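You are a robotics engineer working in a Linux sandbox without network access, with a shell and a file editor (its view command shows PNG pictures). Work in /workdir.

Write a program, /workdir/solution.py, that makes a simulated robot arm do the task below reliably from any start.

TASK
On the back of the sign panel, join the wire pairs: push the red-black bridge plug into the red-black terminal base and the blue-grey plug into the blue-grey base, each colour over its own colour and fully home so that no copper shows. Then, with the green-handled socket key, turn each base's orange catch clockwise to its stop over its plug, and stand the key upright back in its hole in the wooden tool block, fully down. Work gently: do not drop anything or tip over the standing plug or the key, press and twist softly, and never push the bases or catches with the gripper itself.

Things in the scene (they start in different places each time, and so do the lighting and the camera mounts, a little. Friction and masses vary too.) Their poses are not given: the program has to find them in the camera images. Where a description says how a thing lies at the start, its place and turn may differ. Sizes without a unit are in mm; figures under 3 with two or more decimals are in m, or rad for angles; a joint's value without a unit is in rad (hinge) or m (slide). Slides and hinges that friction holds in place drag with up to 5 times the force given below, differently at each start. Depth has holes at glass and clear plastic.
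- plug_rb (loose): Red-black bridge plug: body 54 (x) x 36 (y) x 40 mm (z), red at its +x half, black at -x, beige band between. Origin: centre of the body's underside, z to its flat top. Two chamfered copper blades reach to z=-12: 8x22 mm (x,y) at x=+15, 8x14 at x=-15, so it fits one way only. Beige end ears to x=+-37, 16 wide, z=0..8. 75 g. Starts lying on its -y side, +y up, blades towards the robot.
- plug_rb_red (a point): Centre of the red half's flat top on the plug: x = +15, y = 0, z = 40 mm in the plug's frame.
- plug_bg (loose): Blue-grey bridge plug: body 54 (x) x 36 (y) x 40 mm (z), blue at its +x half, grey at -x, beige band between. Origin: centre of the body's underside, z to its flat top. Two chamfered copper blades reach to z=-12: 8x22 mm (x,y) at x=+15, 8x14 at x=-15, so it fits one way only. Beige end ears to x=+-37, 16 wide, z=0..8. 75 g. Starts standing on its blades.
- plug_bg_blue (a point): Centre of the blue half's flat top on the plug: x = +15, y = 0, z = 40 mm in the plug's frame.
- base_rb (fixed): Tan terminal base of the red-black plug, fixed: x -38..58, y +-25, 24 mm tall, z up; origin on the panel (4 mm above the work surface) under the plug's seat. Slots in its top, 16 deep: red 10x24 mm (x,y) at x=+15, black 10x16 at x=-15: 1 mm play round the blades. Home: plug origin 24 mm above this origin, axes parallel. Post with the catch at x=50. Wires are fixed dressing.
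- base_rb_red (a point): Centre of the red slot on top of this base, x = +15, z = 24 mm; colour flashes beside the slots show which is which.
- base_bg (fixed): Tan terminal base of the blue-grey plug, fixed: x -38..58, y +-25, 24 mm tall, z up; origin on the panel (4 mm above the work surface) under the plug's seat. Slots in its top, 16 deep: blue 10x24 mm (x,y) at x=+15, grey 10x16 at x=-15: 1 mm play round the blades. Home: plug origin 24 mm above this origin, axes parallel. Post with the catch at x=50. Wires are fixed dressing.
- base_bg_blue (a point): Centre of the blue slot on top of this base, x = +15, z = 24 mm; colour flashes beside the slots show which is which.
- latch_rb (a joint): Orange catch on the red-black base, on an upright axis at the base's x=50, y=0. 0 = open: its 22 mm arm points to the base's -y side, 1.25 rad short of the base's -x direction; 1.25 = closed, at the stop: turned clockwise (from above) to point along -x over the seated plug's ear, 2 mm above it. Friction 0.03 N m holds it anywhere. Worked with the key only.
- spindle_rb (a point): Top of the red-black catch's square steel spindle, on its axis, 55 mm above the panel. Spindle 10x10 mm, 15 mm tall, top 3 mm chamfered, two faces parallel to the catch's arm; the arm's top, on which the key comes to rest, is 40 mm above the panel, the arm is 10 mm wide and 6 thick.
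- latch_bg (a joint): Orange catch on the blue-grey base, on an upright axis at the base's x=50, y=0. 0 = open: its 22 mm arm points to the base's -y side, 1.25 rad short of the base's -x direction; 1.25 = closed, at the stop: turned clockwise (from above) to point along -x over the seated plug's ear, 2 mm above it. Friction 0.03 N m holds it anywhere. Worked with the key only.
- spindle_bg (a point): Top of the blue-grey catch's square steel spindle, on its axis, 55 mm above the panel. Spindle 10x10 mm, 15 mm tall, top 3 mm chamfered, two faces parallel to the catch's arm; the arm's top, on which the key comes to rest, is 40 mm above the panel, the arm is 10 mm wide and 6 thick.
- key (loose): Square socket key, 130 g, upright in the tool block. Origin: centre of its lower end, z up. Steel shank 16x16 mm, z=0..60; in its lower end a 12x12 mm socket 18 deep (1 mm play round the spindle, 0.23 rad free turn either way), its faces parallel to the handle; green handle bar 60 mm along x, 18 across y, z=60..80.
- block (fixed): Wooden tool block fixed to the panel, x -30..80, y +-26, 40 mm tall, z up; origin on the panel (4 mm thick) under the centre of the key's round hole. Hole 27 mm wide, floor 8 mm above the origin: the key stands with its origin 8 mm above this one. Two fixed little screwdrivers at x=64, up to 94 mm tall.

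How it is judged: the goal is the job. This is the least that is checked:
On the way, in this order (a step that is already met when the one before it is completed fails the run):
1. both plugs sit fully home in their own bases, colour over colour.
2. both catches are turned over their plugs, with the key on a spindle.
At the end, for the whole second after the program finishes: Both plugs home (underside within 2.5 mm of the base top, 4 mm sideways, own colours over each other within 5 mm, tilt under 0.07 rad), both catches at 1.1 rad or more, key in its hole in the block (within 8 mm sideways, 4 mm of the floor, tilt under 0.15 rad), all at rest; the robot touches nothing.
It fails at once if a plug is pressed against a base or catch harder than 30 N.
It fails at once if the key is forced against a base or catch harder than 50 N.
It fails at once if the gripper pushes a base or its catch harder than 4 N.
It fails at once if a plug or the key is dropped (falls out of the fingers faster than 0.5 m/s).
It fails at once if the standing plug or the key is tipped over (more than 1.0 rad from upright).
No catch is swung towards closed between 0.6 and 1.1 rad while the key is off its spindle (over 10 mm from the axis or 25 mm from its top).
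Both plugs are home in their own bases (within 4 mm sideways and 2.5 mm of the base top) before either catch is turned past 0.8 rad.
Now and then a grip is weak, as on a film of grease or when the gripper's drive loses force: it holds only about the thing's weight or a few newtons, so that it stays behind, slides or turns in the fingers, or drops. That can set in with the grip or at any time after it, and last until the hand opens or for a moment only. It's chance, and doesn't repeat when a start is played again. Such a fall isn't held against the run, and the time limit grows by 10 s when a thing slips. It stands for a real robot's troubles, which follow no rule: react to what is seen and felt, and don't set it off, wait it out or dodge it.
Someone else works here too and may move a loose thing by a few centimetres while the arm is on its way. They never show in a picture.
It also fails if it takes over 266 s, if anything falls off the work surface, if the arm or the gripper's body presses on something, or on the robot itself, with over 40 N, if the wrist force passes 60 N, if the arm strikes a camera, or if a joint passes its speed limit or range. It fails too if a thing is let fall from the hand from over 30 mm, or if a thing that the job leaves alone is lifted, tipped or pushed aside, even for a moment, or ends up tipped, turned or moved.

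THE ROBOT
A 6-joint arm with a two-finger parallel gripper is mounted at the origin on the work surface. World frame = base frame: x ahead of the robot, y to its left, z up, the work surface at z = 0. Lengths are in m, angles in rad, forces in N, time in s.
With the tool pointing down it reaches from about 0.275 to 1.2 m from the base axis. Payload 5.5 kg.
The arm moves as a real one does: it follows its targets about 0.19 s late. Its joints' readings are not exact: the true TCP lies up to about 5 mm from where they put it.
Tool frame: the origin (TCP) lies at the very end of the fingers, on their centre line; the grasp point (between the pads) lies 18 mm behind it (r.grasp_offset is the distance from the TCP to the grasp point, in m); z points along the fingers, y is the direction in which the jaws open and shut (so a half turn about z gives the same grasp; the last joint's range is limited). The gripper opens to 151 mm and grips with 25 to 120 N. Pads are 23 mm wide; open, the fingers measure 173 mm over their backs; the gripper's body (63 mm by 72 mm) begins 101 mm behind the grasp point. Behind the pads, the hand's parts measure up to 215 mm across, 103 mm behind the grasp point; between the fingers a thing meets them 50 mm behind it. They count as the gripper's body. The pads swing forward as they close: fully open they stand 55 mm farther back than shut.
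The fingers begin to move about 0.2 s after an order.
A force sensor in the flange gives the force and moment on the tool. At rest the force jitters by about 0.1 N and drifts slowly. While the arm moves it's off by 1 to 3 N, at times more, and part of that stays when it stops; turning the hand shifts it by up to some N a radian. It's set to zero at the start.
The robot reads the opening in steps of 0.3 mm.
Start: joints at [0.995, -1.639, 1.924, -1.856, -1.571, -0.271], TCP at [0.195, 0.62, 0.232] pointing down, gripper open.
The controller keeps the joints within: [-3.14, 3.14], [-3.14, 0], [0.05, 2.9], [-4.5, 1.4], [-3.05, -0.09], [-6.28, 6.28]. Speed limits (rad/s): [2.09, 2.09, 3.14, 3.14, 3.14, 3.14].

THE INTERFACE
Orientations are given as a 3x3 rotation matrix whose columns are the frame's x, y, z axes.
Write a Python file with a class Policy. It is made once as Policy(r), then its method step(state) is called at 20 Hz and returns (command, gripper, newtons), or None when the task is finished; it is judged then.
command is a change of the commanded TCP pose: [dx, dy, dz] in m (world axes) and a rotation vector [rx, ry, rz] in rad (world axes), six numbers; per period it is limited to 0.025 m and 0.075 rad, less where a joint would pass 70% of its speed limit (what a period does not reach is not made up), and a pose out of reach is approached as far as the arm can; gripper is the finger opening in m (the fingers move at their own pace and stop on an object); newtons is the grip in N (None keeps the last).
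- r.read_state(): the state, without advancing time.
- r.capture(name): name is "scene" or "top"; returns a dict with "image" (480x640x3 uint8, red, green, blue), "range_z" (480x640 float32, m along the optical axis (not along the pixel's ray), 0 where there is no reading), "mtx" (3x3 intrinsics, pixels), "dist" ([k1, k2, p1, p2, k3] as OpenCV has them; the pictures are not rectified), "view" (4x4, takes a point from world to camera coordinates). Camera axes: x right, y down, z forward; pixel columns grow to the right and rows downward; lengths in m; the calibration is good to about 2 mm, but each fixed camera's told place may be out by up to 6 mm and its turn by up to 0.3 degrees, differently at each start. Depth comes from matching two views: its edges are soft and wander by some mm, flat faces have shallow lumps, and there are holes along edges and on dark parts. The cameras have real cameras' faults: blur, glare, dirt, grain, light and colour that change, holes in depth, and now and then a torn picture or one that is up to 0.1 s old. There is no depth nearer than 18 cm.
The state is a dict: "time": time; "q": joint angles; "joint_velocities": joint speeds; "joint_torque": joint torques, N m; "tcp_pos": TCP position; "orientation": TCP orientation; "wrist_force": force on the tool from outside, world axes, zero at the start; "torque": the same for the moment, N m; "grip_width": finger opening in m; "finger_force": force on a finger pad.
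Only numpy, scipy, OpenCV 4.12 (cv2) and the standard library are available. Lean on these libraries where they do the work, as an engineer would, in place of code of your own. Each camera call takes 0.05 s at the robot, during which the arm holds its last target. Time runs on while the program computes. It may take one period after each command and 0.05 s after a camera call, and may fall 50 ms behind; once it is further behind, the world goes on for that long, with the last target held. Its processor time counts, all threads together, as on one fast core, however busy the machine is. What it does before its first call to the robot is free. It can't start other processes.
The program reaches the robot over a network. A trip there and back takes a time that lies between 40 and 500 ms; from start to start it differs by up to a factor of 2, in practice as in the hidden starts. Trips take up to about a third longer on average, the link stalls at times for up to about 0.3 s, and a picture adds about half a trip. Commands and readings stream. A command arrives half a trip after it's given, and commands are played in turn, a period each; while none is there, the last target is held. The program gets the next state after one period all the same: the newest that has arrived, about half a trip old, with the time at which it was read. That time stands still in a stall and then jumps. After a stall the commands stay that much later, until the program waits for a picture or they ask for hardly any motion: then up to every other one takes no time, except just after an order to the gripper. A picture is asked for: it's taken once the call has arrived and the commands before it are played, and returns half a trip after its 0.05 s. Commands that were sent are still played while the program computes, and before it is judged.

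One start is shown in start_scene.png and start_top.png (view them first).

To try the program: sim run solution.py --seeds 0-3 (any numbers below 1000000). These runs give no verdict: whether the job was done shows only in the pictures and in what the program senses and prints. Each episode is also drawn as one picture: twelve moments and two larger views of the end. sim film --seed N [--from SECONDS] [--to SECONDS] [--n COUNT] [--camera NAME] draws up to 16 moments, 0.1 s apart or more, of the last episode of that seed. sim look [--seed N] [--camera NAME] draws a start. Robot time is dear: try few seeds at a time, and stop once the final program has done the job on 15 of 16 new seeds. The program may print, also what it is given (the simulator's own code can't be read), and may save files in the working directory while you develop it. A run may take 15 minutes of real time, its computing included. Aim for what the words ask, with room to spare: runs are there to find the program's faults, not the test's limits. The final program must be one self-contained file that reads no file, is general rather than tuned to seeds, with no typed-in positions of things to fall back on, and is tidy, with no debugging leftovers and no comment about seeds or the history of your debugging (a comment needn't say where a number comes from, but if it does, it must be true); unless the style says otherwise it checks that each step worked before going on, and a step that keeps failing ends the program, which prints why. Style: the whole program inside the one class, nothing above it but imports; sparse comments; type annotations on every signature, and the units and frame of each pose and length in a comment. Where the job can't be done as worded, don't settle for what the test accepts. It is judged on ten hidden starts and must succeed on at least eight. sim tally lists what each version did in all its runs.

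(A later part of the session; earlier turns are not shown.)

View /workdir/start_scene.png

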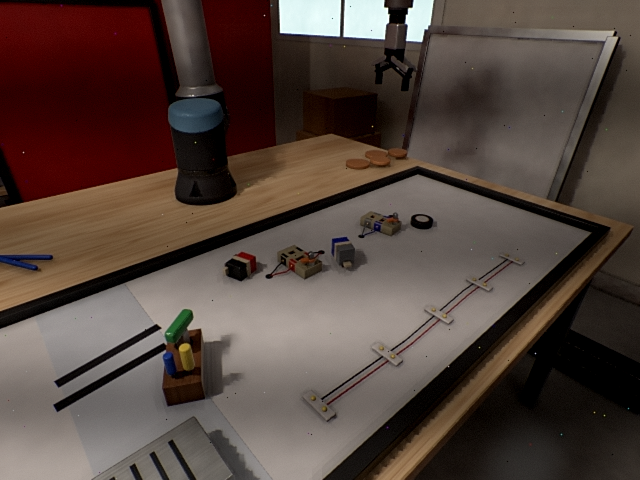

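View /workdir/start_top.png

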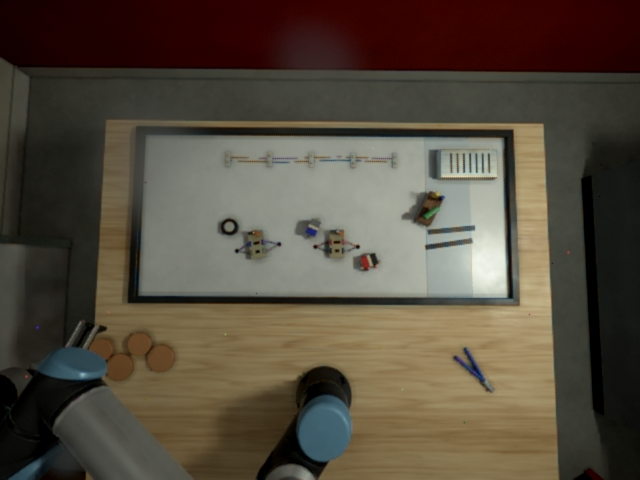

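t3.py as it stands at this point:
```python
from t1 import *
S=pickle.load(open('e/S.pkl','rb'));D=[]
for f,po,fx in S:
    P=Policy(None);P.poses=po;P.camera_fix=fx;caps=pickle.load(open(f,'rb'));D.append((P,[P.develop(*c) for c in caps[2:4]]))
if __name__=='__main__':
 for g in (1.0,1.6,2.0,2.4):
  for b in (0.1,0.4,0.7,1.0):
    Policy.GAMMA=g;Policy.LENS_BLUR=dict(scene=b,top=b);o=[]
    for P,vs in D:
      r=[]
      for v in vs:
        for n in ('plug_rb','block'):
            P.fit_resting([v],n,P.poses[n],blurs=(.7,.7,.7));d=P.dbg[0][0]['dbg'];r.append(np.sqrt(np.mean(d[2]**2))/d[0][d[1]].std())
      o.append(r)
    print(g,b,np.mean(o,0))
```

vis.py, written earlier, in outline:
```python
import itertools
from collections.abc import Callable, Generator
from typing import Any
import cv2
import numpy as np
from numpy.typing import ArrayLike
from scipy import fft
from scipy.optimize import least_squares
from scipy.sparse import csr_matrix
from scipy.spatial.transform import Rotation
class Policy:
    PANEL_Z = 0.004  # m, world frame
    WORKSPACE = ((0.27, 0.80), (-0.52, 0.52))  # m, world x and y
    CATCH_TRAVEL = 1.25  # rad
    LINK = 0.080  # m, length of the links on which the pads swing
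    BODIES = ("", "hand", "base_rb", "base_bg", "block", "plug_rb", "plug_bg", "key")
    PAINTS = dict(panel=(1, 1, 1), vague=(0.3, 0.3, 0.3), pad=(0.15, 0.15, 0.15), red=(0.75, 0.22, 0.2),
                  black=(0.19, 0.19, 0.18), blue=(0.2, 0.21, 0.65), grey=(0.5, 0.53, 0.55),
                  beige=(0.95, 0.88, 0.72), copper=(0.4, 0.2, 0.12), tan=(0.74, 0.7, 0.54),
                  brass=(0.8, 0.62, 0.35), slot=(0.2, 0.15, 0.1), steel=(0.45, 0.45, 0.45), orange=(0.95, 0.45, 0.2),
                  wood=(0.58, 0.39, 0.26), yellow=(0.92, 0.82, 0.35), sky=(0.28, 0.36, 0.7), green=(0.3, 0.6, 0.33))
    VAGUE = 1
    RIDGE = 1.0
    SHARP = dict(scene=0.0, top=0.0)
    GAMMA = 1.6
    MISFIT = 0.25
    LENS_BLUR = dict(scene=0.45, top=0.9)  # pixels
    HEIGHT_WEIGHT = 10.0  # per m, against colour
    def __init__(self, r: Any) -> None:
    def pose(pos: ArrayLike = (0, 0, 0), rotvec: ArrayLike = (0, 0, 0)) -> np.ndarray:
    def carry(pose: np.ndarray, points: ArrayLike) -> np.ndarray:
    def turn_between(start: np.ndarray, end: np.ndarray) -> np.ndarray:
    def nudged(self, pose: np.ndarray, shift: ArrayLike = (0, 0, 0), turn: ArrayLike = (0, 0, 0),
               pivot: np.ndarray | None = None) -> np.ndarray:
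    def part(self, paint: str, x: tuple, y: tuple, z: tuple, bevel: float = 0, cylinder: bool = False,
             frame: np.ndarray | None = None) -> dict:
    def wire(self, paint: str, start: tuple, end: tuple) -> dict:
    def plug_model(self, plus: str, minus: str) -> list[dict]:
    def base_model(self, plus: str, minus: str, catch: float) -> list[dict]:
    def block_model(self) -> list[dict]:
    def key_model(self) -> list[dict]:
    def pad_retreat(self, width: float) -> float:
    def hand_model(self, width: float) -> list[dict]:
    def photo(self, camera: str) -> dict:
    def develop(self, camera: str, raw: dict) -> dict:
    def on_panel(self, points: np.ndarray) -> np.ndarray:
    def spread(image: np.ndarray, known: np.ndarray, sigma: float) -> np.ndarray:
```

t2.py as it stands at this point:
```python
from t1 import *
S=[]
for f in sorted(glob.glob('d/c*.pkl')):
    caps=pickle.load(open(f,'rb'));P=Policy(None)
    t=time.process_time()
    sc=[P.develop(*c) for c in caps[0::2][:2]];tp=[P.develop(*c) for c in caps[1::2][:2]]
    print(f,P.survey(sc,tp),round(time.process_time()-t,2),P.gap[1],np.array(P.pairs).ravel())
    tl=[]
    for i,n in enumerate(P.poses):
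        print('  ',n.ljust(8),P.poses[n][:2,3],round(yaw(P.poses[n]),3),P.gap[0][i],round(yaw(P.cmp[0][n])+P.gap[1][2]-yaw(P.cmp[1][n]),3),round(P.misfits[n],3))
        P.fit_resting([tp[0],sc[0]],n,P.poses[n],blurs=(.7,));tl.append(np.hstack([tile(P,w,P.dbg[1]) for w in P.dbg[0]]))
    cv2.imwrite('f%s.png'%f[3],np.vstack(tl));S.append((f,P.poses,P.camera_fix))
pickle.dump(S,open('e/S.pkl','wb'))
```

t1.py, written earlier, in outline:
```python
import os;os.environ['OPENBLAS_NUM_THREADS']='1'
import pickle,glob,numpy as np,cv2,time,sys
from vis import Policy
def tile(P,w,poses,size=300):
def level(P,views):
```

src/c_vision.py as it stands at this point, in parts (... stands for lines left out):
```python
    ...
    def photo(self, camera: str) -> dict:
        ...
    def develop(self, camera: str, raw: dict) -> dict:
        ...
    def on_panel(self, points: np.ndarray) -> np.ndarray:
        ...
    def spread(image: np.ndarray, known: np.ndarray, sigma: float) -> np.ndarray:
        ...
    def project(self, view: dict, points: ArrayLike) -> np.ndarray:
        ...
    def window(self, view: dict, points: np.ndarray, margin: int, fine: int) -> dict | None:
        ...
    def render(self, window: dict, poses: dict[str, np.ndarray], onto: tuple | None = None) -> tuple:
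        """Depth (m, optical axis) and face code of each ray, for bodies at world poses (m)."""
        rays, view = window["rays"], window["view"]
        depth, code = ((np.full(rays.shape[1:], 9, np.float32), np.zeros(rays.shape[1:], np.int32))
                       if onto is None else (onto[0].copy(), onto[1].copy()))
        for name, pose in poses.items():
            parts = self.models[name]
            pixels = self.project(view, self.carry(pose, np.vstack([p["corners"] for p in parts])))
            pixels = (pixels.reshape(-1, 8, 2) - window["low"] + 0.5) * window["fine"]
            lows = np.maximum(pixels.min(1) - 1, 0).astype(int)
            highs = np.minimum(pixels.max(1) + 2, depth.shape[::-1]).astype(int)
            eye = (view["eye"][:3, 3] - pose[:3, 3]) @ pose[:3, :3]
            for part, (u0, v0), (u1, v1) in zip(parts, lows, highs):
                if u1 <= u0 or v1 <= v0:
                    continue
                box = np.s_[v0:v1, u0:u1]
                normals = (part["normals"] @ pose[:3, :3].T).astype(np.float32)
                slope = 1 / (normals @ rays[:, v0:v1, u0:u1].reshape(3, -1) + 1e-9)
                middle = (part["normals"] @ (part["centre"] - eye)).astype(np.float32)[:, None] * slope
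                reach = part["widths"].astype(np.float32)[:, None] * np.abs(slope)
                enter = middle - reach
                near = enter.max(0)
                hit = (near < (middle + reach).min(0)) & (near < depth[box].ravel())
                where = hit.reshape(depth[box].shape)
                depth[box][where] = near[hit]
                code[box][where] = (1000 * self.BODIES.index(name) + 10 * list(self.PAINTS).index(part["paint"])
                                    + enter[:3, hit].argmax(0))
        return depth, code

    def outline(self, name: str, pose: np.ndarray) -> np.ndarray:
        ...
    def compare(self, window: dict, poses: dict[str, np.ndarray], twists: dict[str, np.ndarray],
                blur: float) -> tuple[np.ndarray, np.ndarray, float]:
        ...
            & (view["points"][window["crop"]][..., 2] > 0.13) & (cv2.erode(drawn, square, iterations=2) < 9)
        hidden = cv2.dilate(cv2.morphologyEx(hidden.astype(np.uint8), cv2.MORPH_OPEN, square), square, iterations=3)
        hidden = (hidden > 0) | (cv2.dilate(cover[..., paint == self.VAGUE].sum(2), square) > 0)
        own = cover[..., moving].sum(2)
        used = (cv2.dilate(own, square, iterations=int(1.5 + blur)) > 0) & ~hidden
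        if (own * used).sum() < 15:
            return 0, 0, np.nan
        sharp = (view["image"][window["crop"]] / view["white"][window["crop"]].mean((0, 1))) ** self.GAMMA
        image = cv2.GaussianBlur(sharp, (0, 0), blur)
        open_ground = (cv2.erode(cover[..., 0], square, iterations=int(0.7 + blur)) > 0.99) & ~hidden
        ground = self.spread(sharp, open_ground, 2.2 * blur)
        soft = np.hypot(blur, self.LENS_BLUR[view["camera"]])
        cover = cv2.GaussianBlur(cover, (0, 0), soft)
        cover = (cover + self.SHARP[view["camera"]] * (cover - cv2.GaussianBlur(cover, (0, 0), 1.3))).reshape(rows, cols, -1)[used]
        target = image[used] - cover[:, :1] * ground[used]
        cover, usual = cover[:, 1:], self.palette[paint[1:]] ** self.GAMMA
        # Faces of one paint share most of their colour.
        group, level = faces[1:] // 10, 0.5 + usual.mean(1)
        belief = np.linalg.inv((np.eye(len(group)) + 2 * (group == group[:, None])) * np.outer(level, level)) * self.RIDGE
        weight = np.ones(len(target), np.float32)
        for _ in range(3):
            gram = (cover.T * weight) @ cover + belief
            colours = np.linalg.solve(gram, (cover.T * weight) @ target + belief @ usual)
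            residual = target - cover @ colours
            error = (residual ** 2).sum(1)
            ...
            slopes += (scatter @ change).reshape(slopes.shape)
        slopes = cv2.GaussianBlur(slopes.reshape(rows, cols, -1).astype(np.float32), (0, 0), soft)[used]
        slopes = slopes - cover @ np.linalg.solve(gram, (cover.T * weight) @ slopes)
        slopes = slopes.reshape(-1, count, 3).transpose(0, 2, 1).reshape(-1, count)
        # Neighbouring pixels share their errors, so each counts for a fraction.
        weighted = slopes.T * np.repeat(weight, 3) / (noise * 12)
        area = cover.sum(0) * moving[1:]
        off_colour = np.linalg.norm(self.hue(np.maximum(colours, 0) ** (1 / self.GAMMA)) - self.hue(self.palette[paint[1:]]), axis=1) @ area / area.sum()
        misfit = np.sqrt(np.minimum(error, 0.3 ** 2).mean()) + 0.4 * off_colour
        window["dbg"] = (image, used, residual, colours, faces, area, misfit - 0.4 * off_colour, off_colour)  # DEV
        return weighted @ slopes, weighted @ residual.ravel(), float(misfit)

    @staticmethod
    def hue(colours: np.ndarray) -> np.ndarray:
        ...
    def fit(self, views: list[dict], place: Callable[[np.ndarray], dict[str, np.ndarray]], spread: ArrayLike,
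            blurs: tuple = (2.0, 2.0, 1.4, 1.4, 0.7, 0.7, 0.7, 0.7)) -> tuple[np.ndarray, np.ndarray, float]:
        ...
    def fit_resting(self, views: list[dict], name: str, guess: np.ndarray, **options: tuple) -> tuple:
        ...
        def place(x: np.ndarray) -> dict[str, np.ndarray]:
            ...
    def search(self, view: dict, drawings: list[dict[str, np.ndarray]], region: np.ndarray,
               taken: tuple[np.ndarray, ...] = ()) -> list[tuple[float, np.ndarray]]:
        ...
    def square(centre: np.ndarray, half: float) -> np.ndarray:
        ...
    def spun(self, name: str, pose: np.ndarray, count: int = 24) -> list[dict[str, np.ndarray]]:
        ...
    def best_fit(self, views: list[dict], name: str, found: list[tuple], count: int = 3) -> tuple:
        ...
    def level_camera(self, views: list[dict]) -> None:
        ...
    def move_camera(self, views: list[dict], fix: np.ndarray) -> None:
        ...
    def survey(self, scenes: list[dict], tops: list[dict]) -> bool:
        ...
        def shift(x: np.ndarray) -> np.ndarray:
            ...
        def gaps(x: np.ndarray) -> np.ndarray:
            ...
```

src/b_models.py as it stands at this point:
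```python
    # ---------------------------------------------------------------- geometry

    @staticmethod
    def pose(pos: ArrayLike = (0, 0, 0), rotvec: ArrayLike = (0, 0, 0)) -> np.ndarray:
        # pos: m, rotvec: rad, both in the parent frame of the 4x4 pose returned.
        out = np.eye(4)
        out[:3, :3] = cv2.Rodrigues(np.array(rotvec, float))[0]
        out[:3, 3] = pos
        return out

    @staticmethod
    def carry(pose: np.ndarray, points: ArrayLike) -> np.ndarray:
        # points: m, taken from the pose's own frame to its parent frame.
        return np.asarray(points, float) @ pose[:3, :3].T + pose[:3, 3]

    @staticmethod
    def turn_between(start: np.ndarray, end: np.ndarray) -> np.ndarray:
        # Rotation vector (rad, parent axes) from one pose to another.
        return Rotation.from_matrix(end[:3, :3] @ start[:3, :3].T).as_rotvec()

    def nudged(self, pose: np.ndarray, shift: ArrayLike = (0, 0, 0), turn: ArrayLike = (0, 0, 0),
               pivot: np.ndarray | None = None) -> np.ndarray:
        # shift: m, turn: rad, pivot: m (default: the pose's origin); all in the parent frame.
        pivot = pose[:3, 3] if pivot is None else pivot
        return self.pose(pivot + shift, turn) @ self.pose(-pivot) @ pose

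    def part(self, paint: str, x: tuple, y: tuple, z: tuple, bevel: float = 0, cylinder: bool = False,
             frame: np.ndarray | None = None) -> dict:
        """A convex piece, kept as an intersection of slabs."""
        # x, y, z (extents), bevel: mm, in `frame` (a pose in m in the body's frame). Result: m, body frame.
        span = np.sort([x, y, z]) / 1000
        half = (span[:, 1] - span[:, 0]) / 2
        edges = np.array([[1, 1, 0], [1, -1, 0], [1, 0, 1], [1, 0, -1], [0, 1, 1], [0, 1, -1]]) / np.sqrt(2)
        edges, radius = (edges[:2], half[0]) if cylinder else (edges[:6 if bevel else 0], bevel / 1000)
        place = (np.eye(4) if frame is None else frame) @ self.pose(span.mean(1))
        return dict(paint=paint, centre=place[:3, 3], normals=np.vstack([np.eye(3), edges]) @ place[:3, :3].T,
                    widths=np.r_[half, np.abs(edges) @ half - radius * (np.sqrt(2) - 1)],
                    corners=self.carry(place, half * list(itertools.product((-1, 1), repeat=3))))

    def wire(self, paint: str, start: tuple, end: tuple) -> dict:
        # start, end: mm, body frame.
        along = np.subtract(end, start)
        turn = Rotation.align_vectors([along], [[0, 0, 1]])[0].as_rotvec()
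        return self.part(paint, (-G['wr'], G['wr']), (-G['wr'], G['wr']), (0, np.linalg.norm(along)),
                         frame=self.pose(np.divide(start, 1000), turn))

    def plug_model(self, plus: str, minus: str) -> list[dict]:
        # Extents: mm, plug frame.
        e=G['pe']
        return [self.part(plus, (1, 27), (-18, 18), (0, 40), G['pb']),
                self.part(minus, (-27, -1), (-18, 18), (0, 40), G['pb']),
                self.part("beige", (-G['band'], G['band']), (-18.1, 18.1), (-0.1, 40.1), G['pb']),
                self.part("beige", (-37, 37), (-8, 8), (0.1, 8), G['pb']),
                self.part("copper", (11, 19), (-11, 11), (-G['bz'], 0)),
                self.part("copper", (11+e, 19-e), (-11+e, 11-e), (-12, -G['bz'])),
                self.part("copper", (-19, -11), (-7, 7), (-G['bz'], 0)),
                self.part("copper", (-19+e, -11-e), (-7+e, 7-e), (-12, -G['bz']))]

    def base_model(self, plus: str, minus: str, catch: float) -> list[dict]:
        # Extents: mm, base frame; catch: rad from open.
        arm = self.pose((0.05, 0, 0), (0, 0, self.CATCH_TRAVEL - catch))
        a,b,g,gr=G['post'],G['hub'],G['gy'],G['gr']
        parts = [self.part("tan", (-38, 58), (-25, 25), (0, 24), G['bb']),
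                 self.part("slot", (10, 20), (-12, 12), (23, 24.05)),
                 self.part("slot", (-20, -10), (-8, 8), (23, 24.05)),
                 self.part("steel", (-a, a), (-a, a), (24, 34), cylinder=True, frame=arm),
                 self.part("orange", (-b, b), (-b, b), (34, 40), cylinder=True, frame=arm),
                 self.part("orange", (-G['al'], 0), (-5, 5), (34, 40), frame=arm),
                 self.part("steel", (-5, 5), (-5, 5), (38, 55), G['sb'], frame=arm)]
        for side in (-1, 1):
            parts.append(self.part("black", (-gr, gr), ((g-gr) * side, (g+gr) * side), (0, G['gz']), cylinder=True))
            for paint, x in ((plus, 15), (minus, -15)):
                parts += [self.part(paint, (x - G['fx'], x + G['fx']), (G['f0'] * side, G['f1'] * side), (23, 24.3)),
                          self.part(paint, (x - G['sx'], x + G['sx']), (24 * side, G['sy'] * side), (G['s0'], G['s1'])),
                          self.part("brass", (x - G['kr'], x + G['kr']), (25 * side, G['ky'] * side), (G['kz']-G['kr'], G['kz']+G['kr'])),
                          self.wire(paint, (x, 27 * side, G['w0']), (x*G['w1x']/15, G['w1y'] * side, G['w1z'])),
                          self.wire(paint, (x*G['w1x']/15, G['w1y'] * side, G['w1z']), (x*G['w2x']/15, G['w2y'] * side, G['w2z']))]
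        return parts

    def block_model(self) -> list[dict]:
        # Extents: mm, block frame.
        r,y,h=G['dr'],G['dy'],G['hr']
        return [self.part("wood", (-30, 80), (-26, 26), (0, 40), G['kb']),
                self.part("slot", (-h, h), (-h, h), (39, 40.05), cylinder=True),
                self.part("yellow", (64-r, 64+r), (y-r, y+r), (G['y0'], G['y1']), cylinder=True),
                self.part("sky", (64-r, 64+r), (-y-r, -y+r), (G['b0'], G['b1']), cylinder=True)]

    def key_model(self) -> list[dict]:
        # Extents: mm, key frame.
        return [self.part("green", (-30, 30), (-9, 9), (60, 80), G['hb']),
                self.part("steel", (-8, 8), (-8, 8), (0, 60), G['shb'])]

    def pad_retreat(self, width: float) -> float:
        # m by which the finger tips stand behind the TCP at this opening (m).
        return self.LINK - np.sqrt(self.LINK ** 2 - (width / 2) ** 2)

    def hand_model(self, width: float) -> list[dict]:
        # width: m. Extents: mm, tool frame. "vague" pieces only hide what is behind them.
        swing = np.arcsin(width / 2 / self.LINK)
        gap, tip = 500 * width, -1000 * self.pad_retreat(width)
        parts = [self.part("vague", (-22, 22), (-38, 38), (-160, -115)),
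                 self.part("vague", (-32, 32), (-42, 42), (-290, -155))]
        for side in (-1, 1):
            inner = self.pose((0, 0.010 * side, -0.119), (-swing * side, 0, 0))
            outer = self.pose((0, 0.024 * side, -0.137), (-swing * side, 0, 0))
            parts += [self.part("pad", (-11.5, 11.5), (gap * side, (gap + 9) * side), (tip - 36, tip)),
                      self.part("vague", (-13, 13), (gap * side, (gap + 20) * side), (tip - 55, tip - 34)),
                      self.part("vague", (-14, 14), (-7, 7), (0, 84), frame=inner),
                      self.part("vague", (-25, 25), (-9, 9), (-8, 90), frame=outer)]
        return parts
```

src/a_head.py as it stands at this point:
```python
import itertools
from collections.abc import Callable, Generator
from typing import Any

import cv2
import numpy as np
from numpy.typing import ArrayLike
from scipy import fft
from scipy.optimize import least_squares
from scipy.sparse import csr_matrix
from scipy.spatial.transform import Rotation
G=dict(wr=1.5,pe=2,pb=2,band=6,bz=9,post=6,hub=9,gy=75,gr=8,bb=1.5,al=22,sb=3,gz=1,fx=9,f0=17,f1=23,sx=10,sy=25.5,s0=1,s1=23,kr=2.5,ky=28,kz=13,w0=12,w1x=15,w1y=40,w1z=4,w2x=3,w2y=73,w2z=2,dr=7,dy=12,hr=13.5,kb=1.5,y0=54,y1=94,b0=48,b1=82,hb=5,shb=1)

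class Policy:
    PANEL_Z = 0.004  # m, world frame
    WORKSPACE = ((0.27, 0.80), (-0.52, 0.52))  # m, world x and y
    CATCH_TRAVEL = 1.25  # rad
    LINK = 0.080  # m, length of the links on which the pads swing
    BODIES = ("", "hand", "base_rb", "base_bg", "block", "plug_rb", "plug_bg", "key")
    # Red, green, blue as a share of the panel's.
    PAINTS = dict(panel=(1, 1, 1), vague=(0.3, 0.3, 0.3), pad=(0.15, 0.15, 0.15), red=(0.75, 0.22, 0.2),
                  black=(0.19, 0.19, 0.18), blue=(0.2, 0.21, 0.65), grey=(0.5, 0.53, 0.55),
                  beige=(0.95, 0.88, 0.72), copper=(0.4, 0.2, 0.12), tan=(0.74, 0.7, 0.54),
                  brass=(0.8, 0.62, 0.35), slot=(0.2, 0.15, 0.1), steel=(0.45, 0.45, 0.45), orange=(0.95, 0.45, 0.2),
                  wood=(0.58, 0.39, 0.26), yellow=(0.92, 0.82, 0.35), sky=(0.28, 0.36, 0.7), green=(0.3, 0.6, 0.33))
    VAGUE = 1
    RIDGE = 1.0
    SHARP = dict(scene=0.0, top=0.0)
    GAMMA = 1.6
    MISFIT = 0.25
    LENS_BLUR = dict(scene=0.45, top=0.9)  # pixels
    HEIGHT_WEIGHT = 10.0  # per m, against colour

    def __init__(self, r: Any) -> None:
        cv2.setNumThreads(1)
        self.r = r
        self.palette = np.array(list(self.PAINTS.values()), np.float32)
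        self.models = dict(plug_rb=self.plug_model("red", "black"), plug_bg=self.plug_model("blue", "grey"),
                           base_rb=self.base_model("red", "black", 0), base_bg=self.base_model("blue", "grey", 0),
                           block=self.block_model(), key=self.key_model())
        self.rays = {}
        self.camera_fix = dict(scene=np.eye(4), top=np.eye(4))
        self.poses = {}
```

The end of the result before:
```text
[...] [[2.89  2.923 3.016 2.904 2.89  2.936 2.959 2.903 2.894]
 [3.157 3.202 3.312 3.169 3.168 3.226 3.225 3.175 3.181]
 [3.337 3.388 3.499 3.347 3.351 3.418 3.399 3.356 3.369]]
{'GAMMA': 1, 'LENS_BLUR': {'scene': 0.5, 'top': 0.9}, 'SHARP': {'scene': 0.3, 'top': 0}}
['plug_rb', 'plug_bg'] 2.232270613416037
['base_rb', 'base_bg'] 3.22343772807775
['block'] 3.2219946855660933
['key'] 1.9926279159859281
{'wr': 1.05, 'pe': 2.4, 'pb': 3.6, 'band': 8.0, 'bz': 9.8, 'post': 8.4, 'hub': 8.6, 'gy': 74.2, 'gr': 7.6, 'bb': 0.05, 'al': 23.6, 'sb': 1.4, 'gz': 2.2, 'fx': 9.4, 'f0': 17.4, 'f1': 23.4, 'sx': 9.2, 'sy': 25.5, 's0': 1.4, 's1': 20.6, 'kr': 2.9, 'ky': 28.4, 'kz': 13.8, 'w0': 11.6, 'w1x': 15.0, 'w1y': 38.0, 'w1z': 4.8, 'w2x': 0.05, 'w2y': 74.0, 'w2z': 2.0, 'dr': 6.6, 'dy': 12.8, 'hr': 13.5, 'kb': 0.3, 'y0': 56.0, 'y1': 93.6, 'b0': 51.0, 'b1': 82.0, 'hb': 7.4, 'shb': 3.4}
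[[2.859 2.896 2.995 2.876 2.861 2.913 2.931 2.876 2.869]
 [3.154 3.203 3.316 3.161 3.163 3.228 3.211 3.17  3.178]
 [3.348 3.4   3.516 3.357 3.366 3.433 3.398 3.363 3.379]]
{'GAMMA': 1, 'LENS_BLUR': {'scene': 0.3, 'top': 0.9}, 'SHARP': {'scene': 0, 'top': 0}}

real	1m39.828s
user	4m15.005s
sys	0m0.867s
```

```bash
cd /workdir; cat > t5.py <<'E'
from t3 import *
import vis
G=vis.G
for P,vs in D:
    for k in range(2):
        for n in P.poses: P.poses[n]=P.fit_resting(vs[:1],n,P.poses[n],blurs=(1,.7,.7))[0]
for ga in (1,1.6,2.2):
  for b in (.3,.6):
    row=[]
    for band,pb in ((6,1),(6,3),(7,1),(7,2),(7,3),(8,1),(8,2),(8,3)):
        G.update(band=band,pb=pb);Policy.GAMMA=ga;Policy.LENS_BLUR=dict(scene=b);M=Policy(None).models;o=[]
        for P,vs in D:
            P.models=M
            for n in ('plug_rb','plug_bg'):
                P.fit_resting(vs[:1],n,P.poses[n],blurs=(.7,.7));d=P.dbg[0][0]['dbg'];I=d[0][d[1]]
                e=np.maximum(I-d[2],0)**(1/ga)-I**(1/ga);o.append(np.log(np.minimum((e**2).sum(1),.16).sum()))
        row.append(np.mean(o))
    print(ga,b,np.array(row))
P,vs=D[6];print((vs[0]['image'][293,262:310]).astype(int).T)
E
python3 t5.py
```

```text
1 0.3 [2.542 2.455 2.578 2.38  2.287 2.688 2.467 2.303]
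1 0.6 [2.57  2.476 2.618 2.445 2.352 2.719 2.526 2.378]
1.6 0.3 [2.474 2.417 2.533 2.352 2.275 2.666 2.462 2.323]
1.6 0.6 [2.51  2.454 2.576 2.433 2.368 2.704 2.538 2.431]
2.2 0.3 [2.457 2.437 2.545 2.395 2.352 2.699 2.54  2.465]
2.2 0.6 [2.533 2.538 2.642 2.55  2.537 2.784 2.699 2.679]
[[207 205 203 206 192 184 179 175 181 118  58  51  53  56  51  48  54  50  52  39  70 229 252 246 245 255 241 180 195 212 217 211 213 209 213 206 205 181 168 153 141 158 187 200 205 200 202 200]
 [198 196 195 196 183 173 168 164 172 111  53  47  48  50  45  42  51  47  48  34  59 212 231 222 219 223 176  74  56  61  64  59  62  59  62  54  63  73 107 129 130 148 176 190 194 189 190 189]
 [189 186 185 186 172 161 155 152 163 107  51  45  47  48  45  42  48  46  47  29  42 179 190 180 179 186 150  61  51  59  64  58  61  56  58  52  62  70 102 123 123 141 169 181 185 180 184 181]]
```

```bash
cd /workdir; python3 - <<'E'
s=open('src/c_vision.py').read()
s=s.replace('''sharp = (view["image"][window["crop"]] / view["white"][window["crop"]].mean((0, 1))) ** self.GAMMA''','''sharp = view["image"][window["crop"]] / view["white"][window["crop"]].mean((0, 1))''')
s=s.replace("self.palette[paint[1:]] ** self.GAMMA","self.palette[paint[1:]]")
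s=s.replace("self.hue(np.maximum(colours, 0) ** (1 / self.GAMMA)) - self.hue(self.palette[paint[1:]])","self.hue(colours) - self.hue(usual)")
s=s.replace('''cover = cv2.GaussianBlur(cover, (0, 0), soft)
        cover = (cover + self.SHARP[view["camera"]] * (cover - cv2.GaussianBlur(cover, (0, 0), 1.3))).reshape(rows, cols, -1)[used]''','''cover = cv2.GaussianBlur(cover, (0, 0), soft).reshape(rows, cols, -1)[used]''').replace(" * self.RIDGE","")
s=s.replace('''(part["normals"] @ (part["centre"] - eye))''','''(part["middles"] - part["normals"] @ eye)''')
open('src/c_vision.py','w').write(s)
s=open('src/b_models.py').read()
a=s.index('    def part(');b=s.index('    def pad_retreat')
s=s[:a]+'''    def part(self, paint: str, x: tuple, y: tuple, z: tuple, bevel: float = 0, cylinder: bool = False,
             frame: np.ndarray | None = None, cut: tuple | None = None) -> dict:
        """A convex piece, kept as an intersection of slabs; `cut` keeps only a slice of it along x."""
        # x, y, z, cut (extents) and bevel: mm, in `frame` (a pose in m in the body's frame).
        # Result: m, body frame.
        frame = np.eye(4) if frame is None else frame
        whole, kept = np.sort([x, y, z]) / 1000, np.sort([cut or x, y, z]) / 1000
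        half = np.ptp(whole, axis=1) / 2
        edges = np.array([[1, 1, 0], [1, -1, 0], [1, 0, 1], [1, 0, -1], [0, 1, 1], [0, 1, -1]]) / np.sqrt(2)
        edges, radius = (edges[:2], half[0]) if cylinder else (edges[:6 if bevel else 0], bevel / 1000)
        normals = np.vstack([np.eye(3), edges]) @ frame[:3, :3].T
        return dict(paint=paint, normals=normals, corners=self.carry(frame, list(itertools.product(*kept))),
                    middles=np.r_[kept.mean(1), edges @ whole.mean(1)] + normals @ frame[:3, 3],
                    widths=np.r_[np.ptp(kept, axis=1) / 2, np.abs(edges) @ half - radius * (np.sqrt(2) - 1)])

    def wire(self, paint: str, start: tuple, end: tuple) -> dict:
        # start, end: mm, body frame.
        along = np.subtract(end, start)
        turn = Rotation.align_vectors([along], [[0, 0, 1]])[0].as_rotvec()
        return self.part(paint, (-1.1, 1.1), (-1.1, 1.1), (0, np.linalg.norm(along)),
                         frame=self.pose(np.divide(start, 1000), turn))

    def plug_model(self, plus: str, minus: str) -> list[dict]:
        # Extents: mm, plug frame.
        parts = [self.part(paint, (-27, 27), (-18, 18), (0, 40), 2.5, cut=cut)
                 for paint, cut in ((plus, (6, 27)), ("beige", (-6, 6)), (minus, (-27, -6)))]
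        parts += [self.part("beige", ear, (-8, 8), (0.1, 8), 2) for ear in ((25, 37), (-37, -25))]
        for x, y in ((15, 11), (-15, 7)):
            parts += [self.part("copper", (x - 4, x + 4), (-y, y), (-9.5, 0)),
                      self.part("copper", (x - 2, x + 2), (2 - y, y - 2), (-12, -9.5))]
        return parts

    def base_model(self, plus: str, minus: str, catch: float) -> list[dict]:
        # Extents: mm, base frame; catch: rad from open.
        arm = self.pose((0.05, 0, 0), (0, 0, self.CATCH_TRAVEL - catch))
        parts = [self.part("tan", (-38, 58), (-25, 25), (0, 24)),
                 self.part("slot", (10, 20), (-12, 12), (23, 24.05)),
                 self.part("slot", (-20, -10), (-8, 8), (23, 24.05)),
                 self.part("steel", (-7.5, 7.5), (-7.5, 7.5), (24, 34), cylinder=True, frame=arm),
                 self.part("orange", (-9, 9), (-9, 9), (34, 40), cylinder=True, frame=arm),
                 self.part("orange", (-22.5, 0), (-5, 5), (34, 40), frame=arm),
                 self.part("steel", (-5, 5), (-5, 5), (38, 55), 2, frame=arm)]
        for side in (-1, 1):
            parts.append(self.part("black", (-7.7, 7.7), (66.5 * side, 82 * side), (0, 2), cylinder=True))
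            for paint, x in ((plus, 15), (minus, -15)):
                parts += [self.part(paint, (x - 9, x + 9), (17.4 * side, 23.4 * side), (23, 24.3)),
                          self.part(paint, (x - 9, x + 9), (24 * side, 25.5 * side), (1.5, 21)),
                          self.part("brass", (x - 3, x + 3), (25 * side, 28 * side), (11, 17)),
                          self.wire(paint, (x, 27 * side, 12), (x, 38 * side, 5)),
                          self.wire(paint, (x, 38 * side, 5), (0, 74 * side, 2))]
        return parts

    def block_model(self) -> list[dict]:
        # Extents: mm, block frame.
        return [self.part("wood", (-30, 80), (-26, 26), (0, 40)),
                self.part("slot", (-13.5, 13.5), (-13.5, 13.5), (39, 40.05), cylinder=True),
                self.part("yellow", (57.4, 70.6), (6.3, 19.5), (56, 94), cylinder=True),
                self.part("sky", (57.4, 70.6), (-19.5, -6.3), (51, 82), cylinder=True)]

    def key_model(self) -> list[dict]:
        # Extents: mm, key frame.
        return [self.part("green", (-30, 30), (-9, 9), (60, 80), 6.5),
                self.part("steel", (-8, 8), (-8, 8), (0, 62), 2)]

'''+s[b:]
open('src/b_models.py','w').write(s)
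s=open('src/a_head.py').read()
import re
s=re.sub(r"G=dict.*\n","\n",s)
s=re.sub(r"    (RIDGE|SHARP|GAMMA) = .*\n","",s).replace("scene=0.45","scene=0.35")
open('src/a_head.py','w').write(s)
E
cat src/a_head.py src/b_models.py src/c_vision.py > vis.py; python3 t2.py
cat > t6.py <<'E'
from t1 import *
log,caps=pickle.load(open('e/p1.pkl','rb'));P=Policy(None);c=caps[0][1]
print(P.survey([P.develop('scene',c[0]),P.develop('scene',c[1])],[P.develop('top',c[2])]))
def overlay(v,poses,ctr,h=60,f=5):
    u0,v0=P.project(v,ctr)[0].astype(int)-h
    im=cv2.resize((v['image']/v['white'].mean())[v0:v0+2*h,u0:u0+2*h,::-1]**.6*210,None,fx=f,fy=f,interpolation=cv2.INTER_CUBIC).clip(0,255).astype(np.uint8)
    for n,T in poses.items():
        for p in P.models[n]:
            q=(P.project(v,P.carry(T,p['corners']))-[u0,v0]+.5)*f
            cv2.polylines(im,[cv2.convexHull(q.astype(np.int32))],True,(0,0,255) if p['paint']!='vague' else (0,160,0),1)
    return im
tl=[];d0=np.array([0,0,0.])
for i in (9,8,7,6,5,4,3,2,1):
    st,c=caps[i];T=np.eye(4);T[:3,:3]=st['orientation'];T[:3,3]=st['tcp_pos'];P.models['hand']=P.hand_model(st['grip_width'])
    vs=[P.develop('scene',c[0]),P.develop('top',c[2])]
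    for k in range(2):
      x,C,m=P.fit(vs,lambda x:{'hand':P.nudged(T,d0+x)},[.005,.005,.003]);d=d0+x
      print(i,d*1000,np.sqrt(np.diag(C))*1000,m)
      if i>=8:d0=d
    tl.append(overlay(vs[0],P.dbg[1],T[:3,3]-T[:3,2]*.05))
cv2.imwrite('z0.png',np.vstack([np.hstack(tl[i:i+3]) for i in (0,3,6)]))
E
python3 t6.py
```

View /workdir/z0.png

```text
d/c0_871.pkl True 4.85 [-0.002 -0.003  0.   ] [0.357 0.298]
   key      [0.451 0.343] -0.27 [-0.017  3.159] 0.014 0.173
   block    [0.452 0.34 ] -0.474 [-0.608 -0.471] 0.004 0.159
   plug_bg  [ 0.44  -0.135] 1.381 [-0.486  0.221] 0.025 0.149
   plug_rb  [0.563 0.239] 1.884 [0.751 1.135] 0.013 0.144
   base_rb  [0.566 0.005] -0.339 [ 0.159 -0.67 ] 0.002 0.159
   base_bg  [ 0.557 -0.117] 0.155 [ 0.229 -0.149] -0.0 0.143
d/c1_870.pkl True 4.84 [ 0.009 -0.007  0.   ] [0.343 0.275]
   key      [ 0.436 -0.393] 2.977 [ 1.579 -0.948] -0.041 0.202
   block    [ 0.436 -0.393] 0.236 [-0.597 -0.69 ] 0.023 0.21
   plug_bg  [0.455 0.182] 1.301 [0.213 1.505] -0.007 0.131
   plug_rb  [ 0.45  -0.229] 1.337 [-1.745 -0.169] 0.015 0.141
   base_rb  [ 0.651 -0.06 ] 0.313 [0.093 0.217] 0.002 0.133
   base_bg  [0.613 0.092] -0.064 [0.125 1.487] 0.003 0.143
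d/c2_1681.pkl True 4.2 [ 0.007 -0.006  0.009] [0.348 0.284]
   key      [0.468 0.406] 0.551 [0.314 3.29 ] -0.033 0.129
   block    [0.468 0.406] 0.063 [-0.783  1.329] 0.013 0.12
   plug_bg  [ 0.473 -0.142] 2.847 [-0.064 -1.073] 0.003 0.144
   plug_rb  [0.428 0.036] 1.513 [-0.855  0.129] -0.012 0.127
   base_rb  [ 0.563 -0.024] -0.151 [ 0.278 -1.397] 0.005 0.14
   base_bg  [0.627 0.209] -0.322 [0.944 0.087] 0.002 0.143
d/c3_1674.pkl True 4.42 [ 0.001 -0.003  0.   ] [0.372 0.31 ]
   key      [ 0.53  -0.269] 2.555 [-2.491 -0.336] 0.016 0.163
   block    [ 0.529 -0.268] -0.153 [ 0.047 -0.792] 0.007 0.16
   plug_bg  [0.442 0.111] 1.898 [0.511 1.475] -0.036 0.169
   plug_rb  [ 0.477 -0.032] 1.636 [-0.89  -0.442] 0.034 0.165
   base_rb  [0.605 0.16 ] -0.288 [-0.076  0.408] 0.008 0.149
   base_bg  [ 0.631 -0.181] -0.312 [0.685 0.399] -0.001 0.16
d/c4_1678.pkl True 4.37 [ 0.    -0.001  0.001] [0.344 0.281]
   key      [0.429 0.424] 2.014 [0.105 5.627] -0.012 0.154
   block    [0.429 0.421] -0.498 [-0.325  4.01 ] 0.014 0.136
   plug_bg  [ 0.433 -0.03 ] 2.008 [-0.58  -0.361] 0.009 0.152
   plug_rb  [0.48  0.031] 1.601 [-0.283 -0.094] 0.02 0.135
   base_rb  [ 0.634 -0.084] 0.059 [ 1.322 -1.862] 0.0 0.137
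   base_bg  [0.546 0.199] -0.237 [0.51  1.822] 0.001 0.139
d/c5_1680.pkl True 5.03 [ 0.004 -0.003  0.007] [0.36  0.301]
   key      [ 0.562 -0.236] 3.142 [-0.432 -3.05 ] 0.025 0.164
   block    [ 0.561 -0.236] 0.196 [ 0.333 -0.371] 0.014 0.15
   plug_bg  [0.556 0.233] 0.477 [0.023 1.339] -0.013 0.126
   plug_rb  [ 0.452 -0.14 ] 1.522 [-1.256  0.027] 0.014 0.151
   base_rb  [0.611 0.046] -0.296 [0.141 0.081] 0.001 0.143
   base_bg  [ 0.607 -0.131] -0.226 [0.481 0.035] 0.0 0.162
d/c6_3357.pkl True 4.54 [ 0.005 -0.004 -0.002] [0.377 0.301]
   key      [0.452 0.359] 2.827 [-0.183  2.765] -0.001 0.138
   block    [0.453 0.357] 0.146 [-0.385  2.561] -0.021 0.147
   plug_bg  [ 0.516 -0.028] 0.989 [ 0.01  -0.075] 0.012 0.145
   plug_rb  [ 0.563 -0.112] 0.968 [-0.89 -0.55] -0.005 0.124
   base_rb  [0.638 0.075] -0.084 [1.023 0.381] 0.005 0.149
   base_bg  [ 0.656 -0.027] -0.117 [ 0.957 -1.158] -0.004 0.148
d/c7_3365.pkl True 5.13 [ 0.011  0.    -0.003] [0.361 0.286]
   key      [0.595 0.235] -0.137 [ 0.373 -3.897] -0.004 0.129
   block    [0.594 0.235] -0.283 [-1.165 -0.043] 0.005 0.123
   plug_bg  [ 0.398 -0.193] 2.967 [0.213 0.474] 0.014 0.131
   plug_rb  [0.444 0.172] 1.62 [-0.753  0.267] -0.0 0.116
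   base_rb  [ 0.63  -0.073] -0.194 [ 0.121 -0.186] 0.004 0.141
   base_bg  [0.648 0.038] 0.223 [ 0.368 -0.179] -0.0 0.142
True
9 [ 0.485 -4.262  2.039] [0.309 0.275 0.342] 0.1552131105941923
9 [ 0.565 -4.342  2.127] [0.31  0.274 0.34 ] 0.15443456630810717
8 [-0.507 -5.023 -0.407] [0.545 0.324 0.539] 0.1727194921624695
8 [-0.588 -4.963 -0.537] [0.535 0.318 0.531] 0.17116106869649536
7 [-0.834 -4.38  -1.341] [0.267 0.217 0.304] 0.10085567991861878
7 [-0.834 -4.38  -1.341] [0.267 0.217 0.304] 0.10085567991861878
6 [ 4.496 -8.348  6.499] [0.982 0.671 1.081] 0.12323979948830358
6 [ 4.496 -8.348  6.499] [0.982 0.671 1.081] 0.12323979948830358
5 [ 2.79  -7.192  4.023] [1.503 1.037 1.749] 0.09239669266403064
5 [ 2.79  -7.192  4.023] [1.503 1.037 1.749] 0.09239669266403064
4 [-0.474 -4.916  1.435] [1.839 1.306 2.061] 0.19253154700088987
4 [-0.474 -4.916  1.435] [1.839 1.306 2.061] 0.19253154700088987
3 [ 3.377 -7.808  4.898] [0.977 0.643 1.072] 0.12425796907999978
3 [ 3.377 -7.808  4.898] [0.977 0.643 1.072] 0.12425796907999978
2 [ 3.969 -8.187  6.018] [1.081 0.681 1.203] 0.13872348598474185
2 [ 3.969 -8.187  6.018] [1.081 0.681 1.203] 0.13872348598474185
1 [-0.595 -5.15   2.377] [0.916 0.485 0.868] 0.1710734689550346
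1 [-0.595 -5.15   2.377] [0.916 0.485 0.868] 0.1710734689550346
```

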